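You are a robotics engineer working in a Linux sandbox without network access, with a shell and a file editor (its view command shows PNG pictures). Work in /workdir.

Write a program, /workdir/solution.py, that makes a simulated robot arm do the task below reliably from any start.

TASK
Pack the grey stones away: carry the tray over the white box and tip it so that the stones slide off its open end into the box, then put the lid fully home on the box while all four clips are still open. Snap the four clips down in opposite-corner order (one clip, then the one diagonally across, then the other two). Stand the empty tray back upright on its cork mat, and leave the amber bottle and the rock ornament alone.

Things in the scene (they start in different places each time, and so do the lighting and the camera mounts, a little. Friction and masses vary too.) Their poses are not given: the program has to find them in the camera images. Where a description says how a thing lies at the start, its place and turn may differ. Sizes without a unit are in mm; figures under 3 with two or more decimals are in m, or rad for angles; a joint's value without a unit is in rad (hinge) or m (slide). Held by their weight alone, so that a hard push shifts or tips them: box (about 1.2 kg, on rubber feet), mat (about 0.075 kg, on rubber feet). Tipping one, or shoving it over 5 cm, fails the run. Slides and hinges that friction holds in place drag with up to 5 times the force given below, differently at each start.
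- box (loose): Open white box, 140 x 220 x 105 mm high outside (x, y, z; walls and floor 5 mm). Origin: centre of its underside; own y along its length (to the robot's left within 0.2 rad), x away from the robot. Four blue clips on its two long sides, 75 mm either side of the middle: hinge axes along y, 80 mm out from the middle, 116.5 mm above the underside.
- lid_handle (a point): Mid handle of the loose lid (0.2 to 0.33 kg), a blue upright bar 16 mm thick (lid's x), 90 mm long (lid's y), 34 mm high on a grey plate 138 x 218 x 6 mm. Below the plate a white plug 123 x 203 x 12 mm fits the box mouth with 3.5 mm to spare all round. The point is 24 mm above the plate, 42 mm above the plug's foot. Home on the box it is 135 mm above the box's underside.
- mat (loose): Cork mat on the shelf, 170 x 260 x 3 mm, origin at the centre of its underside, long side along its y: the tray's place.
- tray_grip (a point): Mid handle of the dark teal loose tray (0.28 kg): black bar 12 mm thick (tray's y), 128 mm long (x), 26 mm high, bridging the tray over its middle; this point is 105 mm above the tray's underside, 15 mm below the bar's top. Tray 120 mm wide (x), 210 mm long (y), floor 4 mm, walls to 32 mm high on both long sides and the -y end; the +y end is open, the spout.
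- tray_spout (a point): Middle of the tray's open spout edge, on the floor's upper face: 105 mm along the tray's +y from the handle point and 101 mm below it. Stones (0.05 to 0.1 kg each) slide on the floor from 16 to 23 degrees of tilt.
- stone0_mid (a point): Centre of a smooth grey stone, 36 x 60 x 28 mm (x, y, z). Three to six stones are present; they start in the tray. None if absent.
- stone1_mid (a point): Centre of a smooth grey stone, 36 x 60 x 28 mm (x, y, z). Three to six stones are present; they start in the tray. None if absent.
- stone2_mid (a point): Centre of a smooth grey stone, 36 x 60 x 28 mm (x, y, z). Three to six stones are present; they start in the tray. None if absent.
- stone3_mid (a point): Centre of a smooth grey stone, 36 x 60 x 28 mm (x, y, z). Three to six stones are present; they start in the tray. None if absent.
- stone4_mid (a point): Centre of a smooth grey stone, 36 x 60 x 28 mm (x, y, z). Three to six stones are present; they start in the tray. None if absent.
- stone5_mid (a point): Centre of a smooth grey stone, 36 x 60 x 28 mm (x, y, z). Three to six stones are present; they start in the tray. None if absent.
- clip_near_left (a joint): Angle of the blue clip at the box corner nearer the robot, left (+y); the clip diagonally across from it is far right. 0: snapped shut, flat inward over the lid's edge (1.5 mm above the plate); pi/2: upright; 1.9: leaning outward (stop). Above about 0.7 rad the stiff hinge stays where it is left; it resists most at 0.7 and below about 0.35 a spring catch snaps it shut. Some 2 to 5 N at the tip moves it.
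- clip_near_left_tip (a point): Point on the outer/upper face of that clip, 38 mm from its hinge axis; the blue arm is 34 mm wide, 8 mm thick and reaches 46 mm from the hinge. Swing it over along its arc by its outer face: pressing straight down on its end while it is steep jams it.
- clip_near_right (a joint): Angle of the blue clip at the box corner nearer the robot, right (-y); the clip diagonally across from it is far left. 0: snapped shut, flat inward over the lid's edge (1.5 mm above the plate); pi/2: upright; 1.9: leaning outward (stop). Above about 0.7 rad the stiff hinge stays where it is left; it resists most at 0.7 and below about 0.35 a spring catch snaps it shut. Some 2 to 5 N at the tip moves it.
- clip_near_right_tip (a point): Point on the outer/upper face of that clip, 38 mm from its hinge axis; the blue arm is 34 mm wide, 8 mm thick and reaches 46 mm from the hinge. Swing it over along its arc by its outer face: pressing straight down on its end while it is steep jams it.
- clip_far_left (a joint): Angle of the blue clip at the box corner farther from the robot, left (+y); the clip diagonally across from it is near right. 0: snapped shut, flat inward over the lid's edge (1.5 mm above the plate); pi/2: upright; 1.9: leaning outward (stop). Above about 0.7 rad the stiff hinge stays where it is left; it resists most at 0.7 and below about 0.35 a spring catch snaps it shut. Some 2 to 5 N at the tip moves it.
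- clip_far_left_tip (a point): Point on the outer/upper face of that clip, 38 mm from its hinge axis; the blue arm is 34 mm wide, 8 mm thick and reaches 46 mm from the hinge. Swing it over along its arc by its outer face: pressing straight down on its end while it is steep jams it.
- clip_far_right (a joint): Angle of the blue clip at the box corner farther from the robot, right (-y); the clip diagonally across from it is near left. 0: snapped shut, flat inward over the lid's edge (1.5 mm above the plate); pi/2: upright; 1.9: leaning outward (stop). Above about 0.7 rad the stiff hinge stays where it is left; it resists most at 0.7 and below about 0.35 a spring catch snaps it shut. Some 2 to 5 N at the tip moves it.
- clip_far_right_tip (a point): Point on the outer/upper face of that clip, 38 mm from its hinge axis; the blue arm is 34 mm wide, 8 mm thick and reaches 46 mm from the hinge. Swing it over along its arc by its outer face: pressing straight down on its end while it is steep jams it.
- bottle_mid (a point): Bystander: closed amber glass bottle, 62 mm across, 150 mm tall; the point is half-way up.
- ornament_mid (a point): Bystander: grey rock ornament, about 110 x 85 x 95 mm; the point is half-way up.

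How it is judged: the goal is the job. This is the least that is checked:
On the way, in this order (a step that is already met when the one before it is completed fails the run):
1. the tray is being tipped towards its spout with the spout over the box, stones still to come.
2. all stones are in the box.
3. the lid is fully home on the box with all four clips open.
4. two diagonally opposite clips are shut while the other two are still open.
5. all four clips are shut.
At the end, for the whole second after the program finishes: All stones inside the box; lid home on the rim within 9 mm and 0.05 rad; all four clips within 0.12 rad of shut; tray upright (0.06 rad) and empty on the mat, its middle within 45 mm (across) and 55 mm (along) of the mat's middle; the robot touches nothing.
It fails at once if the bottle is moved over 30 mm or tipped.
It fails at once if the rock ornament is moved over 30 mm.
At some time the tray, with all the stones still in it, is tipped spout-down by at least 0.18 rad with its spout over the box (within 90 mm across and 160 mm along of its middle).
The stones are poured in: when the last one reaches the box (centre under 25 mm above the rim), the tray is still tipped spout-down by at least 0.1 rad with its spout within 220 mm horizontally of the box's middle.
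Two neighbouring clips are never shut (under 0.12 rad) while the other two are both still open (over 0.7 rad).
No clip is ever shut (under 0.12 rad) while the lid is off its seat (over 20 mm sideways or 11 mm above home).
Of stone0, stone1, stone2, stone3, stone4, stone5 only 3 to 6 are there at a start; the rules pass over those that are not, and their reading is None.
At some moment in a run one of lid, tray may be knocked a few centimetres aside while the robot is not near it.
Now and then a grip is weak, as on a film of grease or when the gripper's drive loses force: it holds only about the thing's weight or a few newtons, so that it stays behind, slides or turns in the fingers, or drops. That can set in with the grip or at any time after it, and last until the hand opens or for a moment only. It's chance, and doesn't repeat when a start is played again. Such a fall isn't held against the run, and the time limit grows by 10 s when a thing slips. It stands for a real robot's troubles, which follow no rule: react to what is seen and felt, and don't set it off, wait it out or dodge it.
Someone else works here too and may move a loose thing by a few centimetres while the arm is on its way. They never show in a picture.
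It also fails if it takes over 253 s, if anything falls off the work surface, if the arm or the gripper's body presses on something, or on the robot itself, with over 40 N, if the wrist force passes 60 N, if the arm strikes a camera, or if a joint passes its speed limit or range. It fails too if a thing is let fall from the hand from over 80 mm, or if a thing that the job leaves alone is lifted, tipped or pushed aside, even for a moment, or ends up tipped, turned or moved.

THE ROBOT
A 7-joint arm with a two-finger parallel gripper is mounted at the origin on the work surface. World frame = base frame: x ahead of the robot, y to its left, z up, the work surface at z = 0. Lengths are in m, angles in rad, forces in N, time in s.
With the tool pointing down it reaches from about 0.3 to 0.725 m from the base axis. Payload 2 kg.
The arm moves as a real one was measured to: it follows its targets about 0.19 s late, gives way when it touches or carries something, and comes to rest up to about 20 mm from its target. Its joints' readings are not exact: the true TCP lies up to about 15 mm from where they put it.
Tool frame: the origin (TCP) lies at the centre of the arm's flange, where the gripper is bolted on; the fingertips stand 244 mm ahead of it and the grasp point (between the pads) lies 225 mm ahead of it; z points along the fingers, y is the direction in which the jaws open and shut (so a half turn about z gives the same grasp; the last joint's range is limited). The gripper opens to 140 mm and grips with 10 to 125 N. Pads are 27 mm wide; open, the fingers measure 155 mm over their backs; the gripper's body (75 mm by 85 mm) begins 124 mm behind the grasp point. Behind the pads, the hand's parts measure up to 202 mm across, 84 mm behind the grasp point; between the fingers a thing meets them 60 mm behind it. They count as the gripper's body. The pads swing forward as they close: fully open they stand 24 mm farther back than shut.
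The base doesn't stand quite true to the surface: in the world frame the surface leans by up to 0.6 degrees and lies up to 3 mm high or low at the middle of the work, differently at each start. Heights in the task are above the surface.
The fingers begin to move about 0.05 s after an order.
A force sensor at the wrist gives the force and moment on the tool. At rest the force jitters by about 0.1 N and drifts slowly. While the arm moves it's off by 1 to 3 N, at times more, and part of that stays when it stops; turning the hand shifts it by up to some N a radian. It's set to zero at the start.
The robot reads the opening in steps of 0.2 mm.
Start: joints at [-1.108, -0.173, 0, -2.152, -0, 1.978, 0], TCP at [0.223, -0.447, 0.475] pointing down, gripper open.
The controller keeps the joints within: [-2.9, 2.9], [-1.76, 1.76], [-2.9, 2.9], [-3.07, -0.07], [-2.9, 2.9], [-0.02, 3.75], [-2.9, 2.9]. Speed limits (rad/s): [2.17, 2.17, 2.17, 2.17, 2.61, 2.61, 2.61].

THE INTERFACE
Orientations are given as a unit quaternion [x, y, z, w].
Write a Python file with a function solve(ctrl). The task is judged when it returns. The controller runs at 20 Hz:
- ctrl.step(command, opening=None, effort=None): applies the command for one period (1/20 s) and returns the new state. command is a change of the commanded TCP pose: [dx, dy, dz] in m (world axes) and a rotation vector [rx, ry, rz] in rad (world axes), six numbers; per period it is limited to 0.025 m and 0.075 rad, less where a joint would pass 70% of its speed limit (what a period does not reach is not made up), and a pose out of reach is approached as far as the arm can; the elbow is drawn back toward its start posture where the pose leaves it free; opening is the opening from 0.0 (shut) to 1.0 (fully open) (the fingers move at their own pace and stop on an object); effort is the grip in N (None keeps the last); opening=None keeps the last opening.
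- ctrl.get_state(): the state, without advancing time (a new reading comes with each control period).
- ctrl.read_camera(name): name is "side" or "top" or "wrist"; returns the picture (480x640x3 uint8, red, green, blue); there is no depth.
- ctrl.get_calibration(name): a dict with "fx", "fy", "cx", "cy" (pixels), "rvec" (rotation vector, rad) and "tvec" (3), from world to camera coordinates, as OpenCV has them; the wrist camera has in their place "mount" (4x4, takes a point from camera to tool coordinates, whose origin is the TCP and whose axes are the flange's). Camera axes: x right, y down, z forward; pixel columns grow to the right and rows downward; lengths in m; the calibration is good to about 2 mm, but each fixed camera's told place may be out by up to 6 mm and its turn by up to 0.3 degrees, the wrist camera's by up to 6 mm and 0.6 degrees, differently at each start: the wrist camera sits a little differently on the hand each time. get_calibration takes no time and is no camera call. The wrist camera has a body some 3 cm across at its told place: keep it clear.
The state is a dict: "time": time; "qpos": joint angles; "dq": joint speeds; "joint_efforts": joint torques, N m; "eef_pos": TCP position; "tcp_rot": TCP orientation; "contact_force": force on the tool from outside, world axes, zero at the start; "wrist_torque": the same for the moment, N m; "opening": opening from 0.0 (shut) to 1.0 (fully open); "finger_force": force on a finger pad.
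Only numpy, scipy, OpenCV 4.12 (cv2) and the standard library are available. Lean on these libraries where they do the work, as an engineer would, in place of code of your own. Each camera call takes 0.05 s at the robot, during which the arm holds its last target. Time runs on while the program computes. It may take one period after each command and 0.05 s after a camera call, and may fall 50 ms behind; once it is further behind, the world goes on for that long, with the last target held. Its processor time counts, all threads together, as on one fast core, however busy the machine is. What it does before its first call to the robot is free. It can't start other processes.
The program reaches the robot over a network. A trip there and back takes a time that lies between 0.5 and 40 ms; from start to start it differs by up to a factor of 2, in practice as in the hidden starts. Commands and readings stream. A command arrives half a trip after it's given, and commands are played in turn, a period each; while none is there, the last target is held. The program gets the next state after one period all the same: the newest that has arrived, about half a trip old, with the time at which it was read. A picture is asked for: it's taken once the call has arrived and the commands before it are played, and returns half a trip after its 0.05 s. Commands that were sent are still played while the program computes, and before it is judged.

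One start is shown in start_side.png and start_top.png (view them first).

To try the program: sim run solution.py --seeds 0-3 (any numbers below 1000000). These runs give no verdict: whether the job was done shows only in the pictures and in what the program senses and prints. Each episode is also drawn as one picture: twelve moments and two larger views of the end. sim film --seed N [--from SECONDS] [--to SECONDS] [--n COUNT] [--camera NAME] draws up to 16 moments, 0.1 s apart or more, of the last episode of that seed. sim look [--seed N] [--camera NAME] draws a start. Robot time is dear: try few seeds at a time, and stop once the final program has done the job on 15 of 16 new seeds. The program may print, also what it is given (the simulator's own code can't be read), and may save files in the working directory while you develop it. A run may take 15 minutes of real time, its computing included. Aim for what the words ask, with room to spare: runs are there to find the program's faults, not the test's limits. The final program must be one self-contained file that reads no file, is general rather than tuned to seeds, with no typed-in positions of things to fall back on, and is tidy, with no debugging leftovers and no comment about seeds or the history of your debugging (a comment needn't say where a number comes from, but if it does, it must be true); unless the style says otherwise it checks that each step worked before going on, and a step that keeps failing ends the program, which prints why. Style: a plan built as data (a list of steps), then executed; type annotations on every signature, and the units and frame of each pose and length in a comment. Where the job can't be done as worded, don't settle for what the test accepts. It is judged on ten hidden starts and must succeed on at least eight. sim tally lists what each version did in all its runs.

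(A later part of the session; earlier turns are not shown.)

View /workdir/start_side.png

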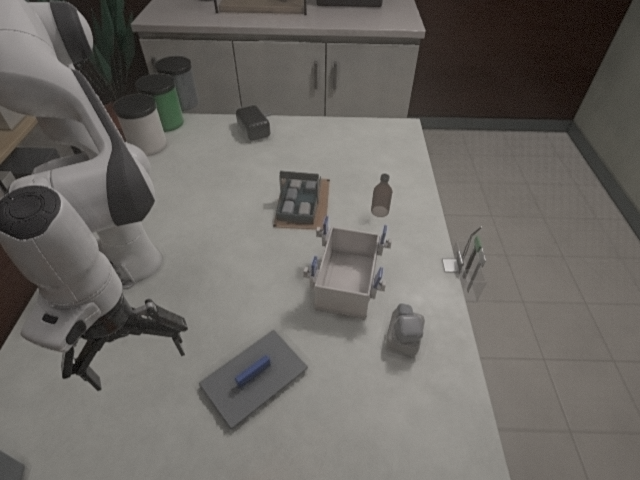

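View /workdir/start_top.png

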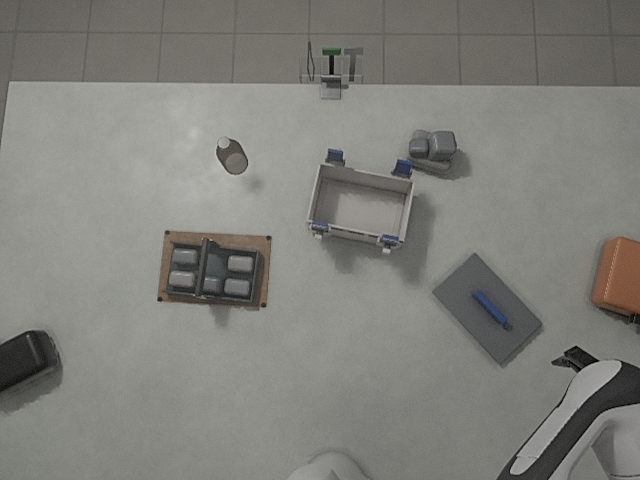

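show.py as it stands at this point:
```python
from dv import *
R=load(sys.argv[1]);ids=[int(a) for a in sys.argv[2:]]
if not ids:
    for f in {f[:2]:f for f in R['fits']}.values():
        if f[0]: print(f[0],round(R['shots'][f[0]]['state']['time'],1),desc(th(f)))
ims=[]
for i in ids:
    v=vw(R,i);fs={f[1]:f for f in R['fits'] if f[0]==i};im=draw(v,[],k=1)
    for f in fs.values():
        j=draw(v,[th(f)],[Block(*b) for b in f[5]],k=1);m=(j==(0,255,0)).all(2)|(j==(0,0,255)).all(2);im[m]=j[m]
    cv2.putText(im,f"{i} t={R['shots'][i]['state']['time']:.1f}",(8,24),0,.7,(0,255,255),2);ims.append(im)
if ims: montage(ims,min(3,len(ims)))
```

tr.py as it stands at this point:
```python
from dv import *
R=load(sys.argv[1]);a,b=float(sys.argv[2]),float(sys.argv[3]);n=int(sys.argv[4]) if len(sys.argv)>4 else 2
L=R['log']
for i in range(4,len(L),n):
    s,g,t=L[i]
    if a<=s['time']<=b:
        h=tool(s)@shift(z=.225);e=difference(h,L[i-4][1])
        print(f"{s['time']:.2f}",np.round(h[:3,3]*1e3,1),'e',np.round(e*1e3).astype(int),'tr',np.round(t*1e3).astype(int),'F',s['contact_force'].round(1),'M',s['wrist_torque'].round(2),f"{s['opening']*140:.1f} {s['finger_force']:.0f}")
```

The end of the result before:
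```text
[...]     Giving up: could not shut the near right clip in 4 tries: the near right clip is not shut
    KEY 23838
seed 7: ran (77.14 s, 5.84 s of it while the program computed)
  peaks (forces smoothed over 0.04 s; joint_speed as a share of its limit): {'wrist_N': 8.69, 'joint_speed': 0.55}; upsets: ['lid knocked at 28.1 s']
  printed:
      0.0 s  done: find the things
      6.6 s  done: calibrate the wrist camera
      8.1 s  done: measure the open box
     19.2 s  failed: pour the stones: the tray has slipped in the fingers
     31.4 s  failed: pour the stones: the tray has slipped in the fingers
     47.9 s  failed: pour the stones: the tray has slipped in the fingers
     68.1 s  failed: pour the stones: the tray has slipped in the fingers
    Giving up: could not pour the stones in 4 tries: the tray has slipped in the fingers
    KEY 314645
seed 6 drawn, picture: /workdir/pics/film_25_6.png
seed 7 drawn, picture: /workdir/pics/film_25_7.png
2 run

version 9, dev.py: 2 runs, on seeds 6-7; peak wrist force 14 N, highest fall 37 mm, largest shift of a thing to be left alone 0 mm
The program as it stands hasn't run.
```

```bash
cd /workdir; python3 show.py 7 | head -20; python3 tr.py 7 16.5 19.3 4; python3 show.py 6 | tail -22; python3 tr.py 6 16.8 19 2; python3 tr.py 6 106 110 4;  python3 tr.py 6 115 119.5 3; python3 tr.py 6 126 130 4; python3 show.py 7 4 5 6; cp m.png m1.png; python3 show.py 6 16 28 30; python3 -c "
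import cv2,numpy as np;cv2.imwrite('m.png',np.vstack([cv2.imread(f) for f in ('m1.png','m.png')]))"
```

View /workdir/m.png

```text
1 6.6 pads [ 1.9 -0.1 -0.1] yaw -0.003 n [0. 0.] [] s=1.00
2 8.1 box [578.3 -52.8   8. ] yaw -0.129 n [-0.001  0.013] [1.63 1.75 1.61 1.49] s=0.82
3 12.3 tray [ 422.  -424.8  -23.6] yaw 0.273 n [-0.003 -0.001] [] s=0.76
4 14.2 tray [ 427.  -438.9  -15.1] yaw 0.277 n [-0.003  0.008] [] s=0.75
5 17.2 tray [ 426.7 -434.   -13.4] yaw 0.279 n [ 0.001 -0.01 ] [] s=0.77
6 19.2 tray [ 418.1 -439.    33.6] yaw 0.279 n [-0.005 -0.012] [] s=0.75
7 24.6 tray [ 426.6 -445.7  -22. ] yaw 0.280 n [-0.003 -0.003] [] s=0.77
8 26.5 tray [ 429.6 -446.3  -14.9] yaw 0.284 n [-0.004  0.009] [] s=0.75
9 29.4 tray [ 429.5 -443.   -13.7] yaw 0.284 n [ 0.    -0.007] [] s=0.77
10 31.4 tray [ 429.  -443.2   33.2] yaw 0.287 n [-0.043 -0.023] [] s=0.80
11 36.6 tray [ 425.6 -440.8  -20.9] yaw 0.278 n [-0.004 -0.   ] [] s=0.74
12 38.5 tray [ 431.7 -451.3  -16.8] yaw 0.284 n [-0.003  0.004] [] s=0.78
13 41.5 tray [ 432.8 -452.7  -11.4] yaw 0.287 n [-0.003  0.011] [] s=0.72
14 43.5 tray [ 432.9 -452.9   22. ] yaw 0.284 n [-0.013  0.004] [] s=0.74
15 47.9 tray [ 553.  -189.8  200.3] yaw -0.127 n [0.009 0.007] [] s=0.78
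16 57.0 tray [ 423.2 -456.3    7.1] yaw 0.279 n [ 0.003 -0.001] [] s=0.77
17 58.8 tray [ 435.8 -459.6  -17.4] yaw 0.280 n [-0.003  0.009] [] s=0.76
18 61.6 tray [ 435.8 -458.1  -11.1] yaw 0.284 n [-0.003  0.01 ] [] s=0.73
19 63.6 tray [ 436.1 -458.2   28.3] yaw 0.282 n [-0.011  0.004] [] s=0.76
20 68.1 tray [ 558.9 -189.5  201.9] yaw -0.131 n [0.002 0.008] [] s=0.81
16.52 [ 427.  -437.7  106.1] e [ 0  0 -4  3 -1 -2] tr [-1 -2  4 -8  4  5] F [-0.7  0.5  0.3] M [-0.07  0.03  0.02] 70.0 0
16.73 [ 427.  -437.7   94.4] e [ 0  0 -4  2 -1 -2] tr [-1 -2  4 -8  4  5] F [-0.8  0.6  0.2] M [-0.08  0.02  0.01] 70.0 0
16.93 [ 426.9 -437.5   83.6] e [ 0  1 -2  3  0 -2] tr [-1 -2  4 -8  4  5] F [-1.6  0.6 -0.6] M [-0.07  0.03  0.01] 70.0 0
17.12 [ 427.  -437.5   81.1] e [ 0  1 -2  3  0 -2] tr [-1 -2  5 -9  4  6] F [-1.   0.2  0. ] M [-0.09  0.01  0.02] 70.0 0
17.62 [ 427.2 -437.5   81.2] e [ 1  1 -2  3 -1 -2] tr [-1 -2  5 -9  4  6] F [-1.1  0.2 -0.1] M [-0.09  0.02  0.02] 49.7 0
17.82 [ 428.1 -436.5   81. ] e [ 1  2 -2  3 -2  0] tr [-1 -2  5 -9  4  6] F [-1.   2.  -0.9] M [-0.02 -0.09 -0.03] 11.2 78
18.02 [ 428.  -436.4   80.9] e [ 1  2 -2  3 -2  0] tr [ -1  -3   6 -10   5   6] F [-1.6  1.8 -0.7] M [-0.16  0.02 -0.  ] 11.2 78
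18.23 [ 428.  -436.5   81.1] e [ 1  2 -2  3 -2  0] tr [ -1  -3   7 -11   5   6] F [-0.9  0.5 -4.4] M [-0.48 -0.15  0.05] 11.2 78
18.43 [ 425.8 -435.6   83.2] e [-1  3 -8 10  4 -1] tr [ -2  -4   8 -12   5   6] F [-1.4  0.2 -8. ] M [-0.09  0.    0.01] 11.2 78
18.62 [ 424.8 -435.5   93.1] e [ -2   3 -12  14   9  -1] tr [ -1  -4  12 -15   3   6] F [-1.   0.6 -8.1] M [-0.11 -0.07  0.02] 11.2 78
18.82 [ 425.8 -437.   105.1] e [-1  1 -7  8  5  1] tr [ -1  -5  16 -19   1   6] F [-0.6  0.7 -6.6] M [-0.12 -0.1   0.01] 11.2 78
19.02 [ 425.8 -437.6  109.9] e [-1  1 -3  4  4  2] tr [ -1  -5  18 -21  -1   6] F [-1.1  0.1 -7.7] M [-0.1  -0.04  0.01] 11.2 78
21 88.4 lid [614.1 -64.8 145.6] yaw -0.070 n [-0.006  0.006] [] s=0.90
21 88.4 box [615.3 -63.9  11.1] yaw -0.072 n [-0.005  0.004] [1.83 1.78 1.53 1.54] s=0.85
22 94.3 lid [614.9 -65.4 104.1] yaw -0.070 n [-0.015  0.02 ] [] s=0.87
22 94.3 box [614.5 -64.7  11.2] yaw -0.072 n [-0.005  0.004] [1.83 1.79 1.53 1.54] s=0.85
23 97.1 lid [613.8 -64.  104.1] yaw -0.080 n [-0.015  0.02 ] [] s=0.72
24 102.6 lid [615.2 -65.2 104. ] yaw -0.072 n [-0.018  0.023] [] s=0.87
24 102.6 box [614.9 -64.4  11.2] yaw -0.073 n [-0.005  0.004] [0.03 1.78 1.53 1.53] s=0.83
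25 106.1 lid [614.2 -64.5 103.8] yaw -0.063 n [-0.018  0.022] [] s=0.79
26 112.3 lid [615.  -65.5 104. ] yaw -0.072 n [-0.018  0.023] [] s=0.88
26 112.3 box [614.3 -64.2  11.1] yaw -0.072 n [-0.005  0.004] [-0.01  0.15  1.52  1.55] s=0.82
27 115.6 lid [613.1 -65.7 104. ] yaw -0.070 n [-0.018  0.023] [] s=0.83
28 121.8 lid [615.1 -65.5 103.4] yaw -0.071 n [-0.02   0.016] [] s=0.89
28 121.8 box [614.3 -63.6  11. ] yaw -0.076 n [-0.005  0.004] [-0.07  0.15  0.75  1.55] s=0.76
29 126.3 lid [614.9 -65.2 103.4] yaw -0.076 n [-0.02   0.016] [] s=0.75
30 132.5 lid [615.1 -65.7 103.9] yaw -0.071 n [-0.018  0.02 ] [] s=0.87
30 132.5 box [614.4 -63.1  10.8] yaw -0.072 n [-0.005  0.004] [-0.08  0.56  0.5   1.55] s=0.83
31 136.9 lid [615.  -65.  103.8] yaw -0.076 n [-0.017  0.02 ] [] s=0.82
32 143.0 lid [615.  -65.6 103.8] yaw -0.072 n [-0.017  0.016] [] s=0.88
32 143.0 box [614.4 -63.3  10.6] yaw -0.072 n [-0.005  0.004] [-0.08  0.56  0.5   1.55] s=0.82
33 147.3 lid [615.  -64.9 103.7] yaw -0.076 n [-0.018  0.016] [] s=0.82
34 153.4 lid [615.  -65.6 103.8] yaw -0.072 n [-0.018  0.018] [] s=0.90
34 153.4 box [614.4 -63.2  10.5] yaw -0.071 n [-0.005  0.005] [-0.07  0.56  0.5   1.55] s=0.82
16.81 [522.  359.5 114.5] e [-1 -1 -2 -4  3 -2] tr [-5  4  4 19 16 -8] F [-1.7 -0.2 -0.6] M [-0.02  0.03 -0.03] 70.0 0
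16.91 [522.  359.6 112.3] e [-1 -1 -1 -4  3 -2] tr [-5  4  5 19 16 -7] F [-1.4 -0.  -0.3] M [-0.02  0.02 -0.03] 70.0 0
17.01 [522.2 359.9 112.1] e [-1 -1 -1 -3  3 -3] tr [-4  4  5 20 15 -7] F [-1.5 -0.5  0.2] M [-0.01  0.02 -0.03] 70.0 0
17.30 [522.5 360.4 112.3] e [ 0  0 -1 -1  2 -4] tr [-4  4  5 20 15 -7] F [-1.7  0.1  0.2] M [-0.    0.02 -0.04] 70.0 0
17.40 [522.5 360.5 112.3] e [ 0  0 -1 -1  2 -4] tr [-4  4  5 20 15 -7] F [-1.5 -0.  -0. ] M [-0.01  0.02 -0.03] 49.7 0
17.50 [522.6 360.4 112.3] e [ 0  0 -1 -1  2 -4] tr [-4  4  5 20 15 -7] F [-1.3  0.2 -0.1] M [-0.01  0.02 -0.03] 24.9 0
17.60 [522.9 361.3 112.7] e [ 0  1 -1  1  0 -5] tr [-4  4  5 20 15 -7] F [-0.5 -0.1  0.9] M [ 0.06 -0.33 -0.05] 10.0 79
17.70 [523.  361.3 112.6] e [ 0  1 -1  1  0 -5] tr [-4  4  5 20 15 -7] F [-2.1 -0.2  0.6] M [-0.05  0.21 -0.06] 10.0 79
17.80 [522.9 361.3 112.6] e [ 0  1 -1  1  0 -6] tr [-4  4  5 20 15 -6] F [-2.  -0.4  1. ] M [-0.03  0.18  0.01] 10.0 79
17.90 [522.9 361.3 112.6] e [ 0  1 -1  1  0 -6] tr [-4  4  6 20 15 -5] F [-1.5 -0.  -1.1] M [ 0.09 -0.03 -0.03] 11.6 13
18.00 [522.9 361.3 112.6] e [ 0  1 -1  1  0 -6] tr [-4  4  6 20 15 -5] F [-1.5  0.1 -0.9] M [ 0.09 -0.06  0.  ] 11.6 11
18.10 [522.9 361.3 112.6] e [ 0  0  0  0  0 -1] tr [-4  4  6 20 15 -5] F [-1.4 -0.1 -0.3] M [ 0.06 -0.03  0.04] 11.6 11
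18.20 [522.9 361.3 112.5] e [ 0  0  0  0  0 -1] tr [-4  4  6 20 15 -5] F [-1.7  0.  -0.1] M [ 0.05 -0.01  0.05] 11.6 11
18.30 [522.9 361.3 112.5] e [ 0  0  0  0  0 -1] tr [-4  4  6 20 15 -5] F [-1.6 -0.1  0.3] M [0.03 0.01 0.05] 11.6 11
18.40 [522.9 361.3 112.5] e [ 0  0  0  0  0 -2] tr [-4  4  6 20 15 -5] F [-1.6 -0.2  0.6] M [0.01 0.01 0.07] 11.6 11
18.50 [522.9 361.3 112.5] e [ 0  0  0  0  0 -2] tr [-4  4  6 20 15 -5] F [-1.7 -0.3  0.8] M [-0.01  0.    0.08] 11.6 11
18.60 [522.9 361.3 112.5] e [ 0  0  0  0  0 -2] tr [-4  4  6 20 15 -5] F [-1.5 -0.1  0.4] M [0.  0.  0.1] 11.6 11
18.70 [522.9 361.3 112.5] e [ 0  0  0  0  0 -3] tr [-4  4  6 20 15 -4] F [-1.8 -0.1  0.9] M [-0.01  0.01  0.1 ] 11.6 11
18.80 [522.9 361.3 112.5] e [ 0  0  0  0  0 -3] tr [-4  4  6 20 15 -4] F [-1.7 -0.   0.9] M [0.   0.02 0.11] 11.6 11
18.90 [522.9 361.3 112.3] e [ 0  0  0  0  0 -3] tr [-4  4  6 20 15 -4] F [-1.7 -0.3  1.2] M [-0.04  0.05  0.11] 11.6 11
19.00 [523.  361.3 111.1] e [ 0  0  2  0 -2 -3] tr [-4  4  6 20 15 -4] F [-1.9 -0.3  1.5] M [-0.03  0.03  0.11] 11.6 11
106.31 [ 678.2 -141.7  178.1] e [1 2 0 6 2 0] tr [ 1 -1  6 -6 -5  3] F [-2.3 -1.9  0.1] M [-0.19 -0.06 -0.11] 70.0 0
106.51 [ 678.3 -141.9  178.2] e [1 2 0 6 1 0] tr [ 1 -2  6 -8 -5  3] F [-2. -2. -0.] M [-0.18 -0.08 -0.1 ] 70.0 0
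106.71 [ 675.4 -142.4  178.1] e [ 1  1  0  6  0 -2] tr [  0  -2   6 -10  -5   3] F [-2.  -2.4 -0.2] M [-0.21 -0.09 -0.1 ] 70.0 0
106.91 [ 669.2 -142.2  179. ] e [ 2  1  1  7  0 -4] tr [ -1  -2   6 -11  -5   3] F [-1.6 -2.8 -0.6] M [-0.21 -0.06 -0.1 ] 70.0 0
107.11 [ 666.6 -142.   179.7] e [ 1  1  1  4 -2 -3] tr [ -2  -2   6 -13  -5   5] F [-1.2 -2.4 -0.8] M [-0.22 -0.32 -0.1 ] 70.0 0
107.31 [ 666.5 -142.1  179.5] e [ 1  1  1  1 -6  0] tr [ -2  -3   6 -14  -4   5] F [-0.8 -2.1 -0.3] M [-0.16 -0.47 -0.11] 70.0 1
107.51 [ 666.2 -142.1  179.4] e [  3   1   1  -1 -10   1] tr [ -3  -3   6 -14  -2   5] F [ 0.8 -2.1 -1. ] M [-0.13 -0.94 -0.11] 70.0 1
107.71 [ 665.5 -142.1  179.3] e [  7   0   0  -3 -18   2] tr [ -5  -3   5 -14   2   5] F [ 2.6 -1.8 -0.6] M [-0.07 -1.46 -0.11] 70.0 2
107.91 [ 660.1 -141.8  180.3] e [  8   0   2  -4 -20   2] tr [ -8  -3   5 -13   7   4] F [ 2.7 -1.8  0.3] M [ 0.03 -1.55 -0.1 ] 70.0 2
108.11 [ 651.9 -141.3  180.7] e [  8   0   5  -5 -22   1] tr [-11  -3   4 -12  13   4] F [ 3.2 -1.5  2.2] M [ 0.09 -1.78 -0.07] 70.0 2
108.31 [ 643.  -140.8  179.4] e [  7   0   8  -6 -22   1] tr [-13  -3   2 -11  18   4] F [ 2.3 -1.4  5.1] M [ 0.15 -1.56 -0.07] 70.0 3
108.51 [ 632.  -140.2  174.9] e [  2   0   9  -4 -13   1] tr [-15  -3  -1 -10  24   4] F [ 0.4 -1.3  6.3] M [ 0.21 -1.   -0.05] 70.0 3
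108.71 [ 625.3 -139.8  169.4] e [-1  0 10 -3 -9  2] tr [-15  -3  -4  -9  26   4] F [-0.3 -1.1 10.1] M [ 0.25 -1.04 -0.05] 70.0 4
108.91 [ 620.  -139.4  163.2] e [-5  1 10 -2 -1  1] tr [-15  -3  -8  -8  29   4] F [-0.6 -1.6  6.9] M [ 0.13 -0.67 -0.06] 70.0 3
109.11 [ 614.8 -139.1  150.1] e [-9  1  0  0 10  1] tr [-12  -3 -11  -8  28   4] F [-1.2 -1.6  3.5] M [ 0.05 -0.53 -0.08] 70.0 2
109.31 [ 614.9 -139.2  146.2] e [-9  1 -2  0 12  1] tr [ -8  -3 -10  -8  24   4] F [-6.5 -0.2 10.5] M [ 0.38  1.17 -0.05] 70.0 5
109.51 [ 614.8 -139.2  146.1] e [-9  1 -2  0 13  2] tr [ -8  -3 -10  -8  24   4] F [-5.4 -0.4 11.2] M [ 0.38  0.83 -0.05] 70.0 5
109.71 [ 614.1 -139.1  146.8] e [-1  0 -1 -1  3  1] tr [ -8  -3 -10  -8  24   4] F [ 0.1 -1.8  1.9] M [-0.13 -0.8  -0.09] 70.0 1
109.91 [ 607.6 -139.9  150.5] e [-7 -1 -9  0 25  3] tr [-8 -3 -9 -8 23  4] F [-1.9 -2.6 -1. ] M [-0.18 -0.12 -0.09] 70.0 0
115.05 [ 548.1 -135.3  202.8] e [-1 -1 -1 -2 -2 -3] tr [ 1  0  5 -8 -9  1] F [-1.9 -1.8  0.7] M [-0.18 -0.04 -0.1 ] 70.0 0
115.20 [ 548.3 -134.6  195.6] e [-1  0 -1 -2 -2 -2] tr [ 1  0  5 -7 -9  2] F [-2.  -1.7 -0.2] M [-0.18 -0.06 -0.09] 70.0 0
115.35 [ 548.6 -134.2  187.4] e [-1  0 -2 -2 -1 -1] tr [ 1  0  5 -7 -8  2] F [-2.1 -2.2 -0.2] M [-0.18 -0.07 -0.11] 70.0 0
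115.50 [ 548.7 -134.   180.7] e [-1  0 -2 -2  1  0] tr [ 1  0  5 -7 -8  2] F [-2.4 -2.3 -0.2] M [-0.18 -0.07 -0.11] 70.0 0
115.78 [ 549.  -133.7  179. ] e [ 0  1 -1 -2  2  0] tr [ 1  0  5 -7 -9  2] F [-2.4 -2.1  0. ] M [-0.18 -0.06 -0.11] 70.0 0
115.93 [ 549.4 -133.6  179.3] e [ 0  1 -1 -2  1  0] tr [ 1  0  6 -6 -9  2] F [-2.8 -2.3 -0.1] M [-0.18 -0.02 -0.12] 70.0 0
116.08 [ 553.4 -133.9  181.3] e [ 1  1  1 -3 -4  2] tr [ 2  0  6 -6 -9  2] F [-2.2 -2.3 -0.1] M [-0.17 -0.05 -0.09] 70.0 0
116.23 [ 558.3 -134.   182.2] e [ 0  1  2 -3 -5  3] tr [ 2 -1  5 -5 -8  1] F [-1.7 -2.5  0.2] M [-0.17 -0.07 -0.1 ] 70.0 0
116.38 [ 561.1 -134.4  181.3] e [ 0  1  1 -3 -3  3] tr [ 2 -1  5 -5 -7  1] F [-1.9 -2.1 -0.3] M [-0.16 -0.07 -0.11] 70.0 0
116.53 [ 561.9 -134.9  180.3] e [ 1  0  0 -2 -1  2] tr [ 2 -1  5 -4 -6  0] F [-2.2 -2.2 -0.1] M [-0.14  0.03 -0.11] 70.0 0
116.68 [ 562.  -135.   180.1] e [ 0  0  0 -1  1  2] tr [ 2 -1  5 -4 -6  0] F [-2.6 -2.2 -0.3] M [-0.15  0.11 -0.11] 70.0 0
116.83 [ 562.1 -135.   180. ] e [-1  0  0  0  4  2] tr [ 2 -1  5 -4 -7  0] F [-3.2 -2.2  0.3] M [-0.17  0.39 -0.1 ] 70.0 1
116.98 [ 562.3 -135.   179.8] e [-3  1  0  1  8  2] tr [ 3 -1  5 -4 -8  0] F [-4.5 -2.3  1.1] M [-0.19  0.82 -0.09] 70.0 1
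117.13 [ 562.6 -135.1  179.6] e [-6  1  1  2 14  2] tr [  4  -1   5  -4 -10  -1] F [-6.2 -2.3  2.5] M [-0.18  1.5  -0.06] 70.0 2
117.28 [ 565.  -135.2  179.4] e [-8  1  2  2 16  3] tr [  6  -1   4  -4 -13  -1] F [-6.9 -1.7  3.7] M [-0.1   1.66 -0.08] 70.0 2
117.43 [ 570.3 -135.5  179. ] e [-7  1  4  1 13  4] tr [  8  -1   4  -4 -16  -1] F [-6.1 -2.1  4.9] M [-0.11  1.49 -0.1 ] 70.0 3
117.58 [ 578.2 -135.8  177. ] e [-4  1  5  0  6  6] tr [ 10  -2   2  -5 -19  -2] F [-4.7 -1.7  5.3] M [-0.08  1.18 -0.11] 70.0 3
117.73 [ 586.7 -136.2  172.5] e [ 1  1  5 -1 -2  7] tr [ 11  -2   1  -5 -19  -4] F [-4.1 -2.3  5.3] M [-0.06  0.96 -0.12] 70.0 3
117.88 [ 591.7 -136.6  168.2] e [ 3  1  5 -2 -4  5] tr [ 11  -2  -1  -4 -19  -5] F [-5.3 -1.6  7.2] M [ 0.    1.14 -0.13] 70.0 4
118.03 [ 595.4 -136.8  163.8] e [ 4  1  5 -2 -8  2] tr [ 10  -2  -2  -4 -18  -6] F [-4.  -1.9  6.5] M [-0.03  0.71 -0.12] 70.0 3
118.18 [ 599.  -137.1  157.5] e [  7   0   3  -3 -13   1] tr [  9  -2  -4  -4 -15  -6] F [-2.6 -2.1  4.6] M [-0.06  0.29 -0.14] 70.0 2
118.33 [ 601.3 -137.2  150.8] e [  8   0  -1  -3 -13   0] tr [  7  -2  -4  -3 -12  -6] F [-1.6 -2.3  3. ] M [-0.06 -0.02 -0.12] 70.0 2
118.48 [ 602.1 -137.3  145.7] e [  9   0  -4  -2 -12   0] tr [ 4 -2 -4 -3 -8 -6] F [-2.  -1.5  9.9] M [ 0.01  0.44 -0.14] 70.0 6
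118.63 [ 602.1 -137.3  145.8] e [  9   0  -2  -2 -13   0] tr [ 2 -2 -3 -3 -5 -6] F [-1.7 -1.6  5.6] M [ 0.09  0.16 -0.15] 70.0 3
118.78 [ 602.1 -137.3  145.8] e [  9   0  -2  -1 -13   0] tr [ 1 -2 -3 -3 -4 -6] F [-1.6 -1.6  5.7] M [ 0.15  0.12 -0.14] 70.0 3
118.93 [ 602.2 -137.2  145.8] e [0 0 0 0 0 0] tr [ 1 -2 -3 -3 -4 -6] F [-2.  -1.9  5.6] M [-0.09  0.23 -0.11] 70.0 3
119.08 [ 602.2 -137.2  146.3] e [ 0  0 -1  0  0  0] tr [ 1 -2 -3 -3 -4 -6] F [-1.9 -2.1 -0.1] M [-0.19 -0.06 -0.1 ] 70.0 0
119.23 [ 601.9 -137.2  150.7] e [ 0  0 -4  1  4  0] tr [ 1 -2 -2 -3 -4 -6] F [-2.5 -2.6 -0.8] M [-0.19 -0.05 -0.12] 70.0 0
119.38 [ 602.6 -137.1  166. ] e [ 0  0 -4  2  5 -1] tr [ 1 -2 -1 -3 -4 -6] F [-1.3 -2.6 -0.7] M [-0.18 -0.06 -0.1 ] 70.0 0
126.01 [ 575.9 -134.8  182.5] e [ 0  1 -2 -2  0  0] tr [ 1  0  5 -6 -8  2] F [-2.2 -2.4  0.4] M [-0.18 -0.06 -0.11] 70.0 0
126.21 [ 575.9 -134.7  173.3] e [ 0  1 -2 -3  1  0] tr [ 1  0  5 -5 -8  2] F [-1.7 -2.2 -0.2] M [-0.18 -0.07 -0.1 ] 70.0 0
126.61 [ 575.7 -135.2  170. ] e [-1  0 -1 -2  1  0] tr [ 1  0  6 -5 -9  2] F [-2.2 -2.4  0.1] M [-0.19 -0.06 -0.11] 70.0 0
126.81 [ 577.  -135.1  170.8] e [ 0  1  0 -2 -1  0] tr [ 1  0  6 -4 -9  2] F [-2.7 -2.1  0.3] M [-0.18 -0.02 -0.1 ] 70.0 0
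127.01 [ 583.3 -135.2  172.8] e [ 0  1  2 -3 -4  2] tr [ 2  0  6 -4 -8  2] F [-2.  -2.1 -0. ] M [-0.18 -0.07 -0.11] 70.0 0
127.21 [ 587.9 -135.7  171.8] e [ 0  1  1 -3 -3  3] tr [ 2 -1  5 -3 -7  1] F [-2.1 -2.3  0. ] M [-0.17 -0.08 -0.11] 70.0 0
127.41 [ 589.  -136.4  170.4] e [ 1  0  0 -2 -1  2] tr [ 2 -1  5 -2 -6  1] F [-2.2 -2.  -0.6] M [-0.18 -0.06 -0.1 ] 70.0 0
127.61 [ 589.3 -136.6  169.9] e [ 1  0  0 -1 -1  1] tr [ 2 -1  5 -2 -6  0] F [-2.2 -2.  -0.1] M [-0.18 -0.06 -0.1 ] 70.0 0
127.81 [ 589.4 -136.5  168.9] e [ 0  0  0 -1  0  1] tr [ 2 -1  5 -2 -6  0] F [-2.1 -2.3 -0.2] M [-0.18 -0.06 -0.11] 70.0 0
128.01 [ 589.9 -136.3  166.7] e [0 0 0 0 2 2] tr [ 2 -1  5 -2 -6  0] F [-2.3 -2.2 -0.3] M [-0.18 -0.05 -0.11] 70.0 0
128.21 [ 591.2 -136.4  163.4] e [ 0  0 -1  0  1  2] tr [ 2 -1  5 -2 -7  0] F [-2.6 -2.2 -0. ] M [-0.18 -0.05 -0.11] 70.0 0
128.41 [ 592.4 -136.5  159.7] e [ 0  0 -1  0  1  2] tr [ 2 -1  5 -2 -7 -1] F [-1.9 -2.1  0. ] M [-0.18 -0.07 -0.11] 70.0 0
128.61 [ 593.4 -136.7  156.2] e [ 0  0 -1  0  1  2] tr [ 2 -1  5 -2 -7 -1] F [-1.9 -2.3 -0.2] M [-0.19 -0.07 -0.09] 70.0 0
128.81 [ 594.2 -136.9  153.2] e [ 1  0 -1  0  1  2] tr [ 2 -1  5 -2 -7 -2] F [-2.  -2.1  0. ] M [-0.18 -0.08 -0.11] 70.0 0
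129.01 [ 593.9 -136.9  150.4] e [ 1  0 -1  0  1  2] tr [ 2 -1  5 -2 -7 -2] F [-2.2 -2.2 -0.2] M [-0.18 -0.06 -0.11] 70.0 0
129.21 [ 593.4 -136.9  148.7] e [0 0 0 0 1 2] tr [ 2 -1  5 -2 -7 -2] F [-2.3 -2.2 -0.2] M [-0.19 -0.06 -0.11] 70.0 0
129.41 [ 593.1 -136.8  147.9] e [0 0 0 1 1 2] tr [ 2 -1  5 -2 -7 -3] F [-2.1 -2.2 -0.3] M [-0.18 -0.06 -0.11] 70.0 0
129.61 [ 593.1 -136.8  147.6] e [0 0 0 1 1 2] tr [ 2 -1  5 -2 -7 -3] F [-2.1 -2.1 -0.4] M [-0.18 -0.05 -0.11] 70.0 0
129.81 [ 593.1 -136.7  147.6] e [0 0 0 0 0 0] tr [ 2 -1  5 -2 -7 -3] F [-2.3 -2.1 -0.3] M [-0.18 -0.06 -0.11] 70.0 0
```

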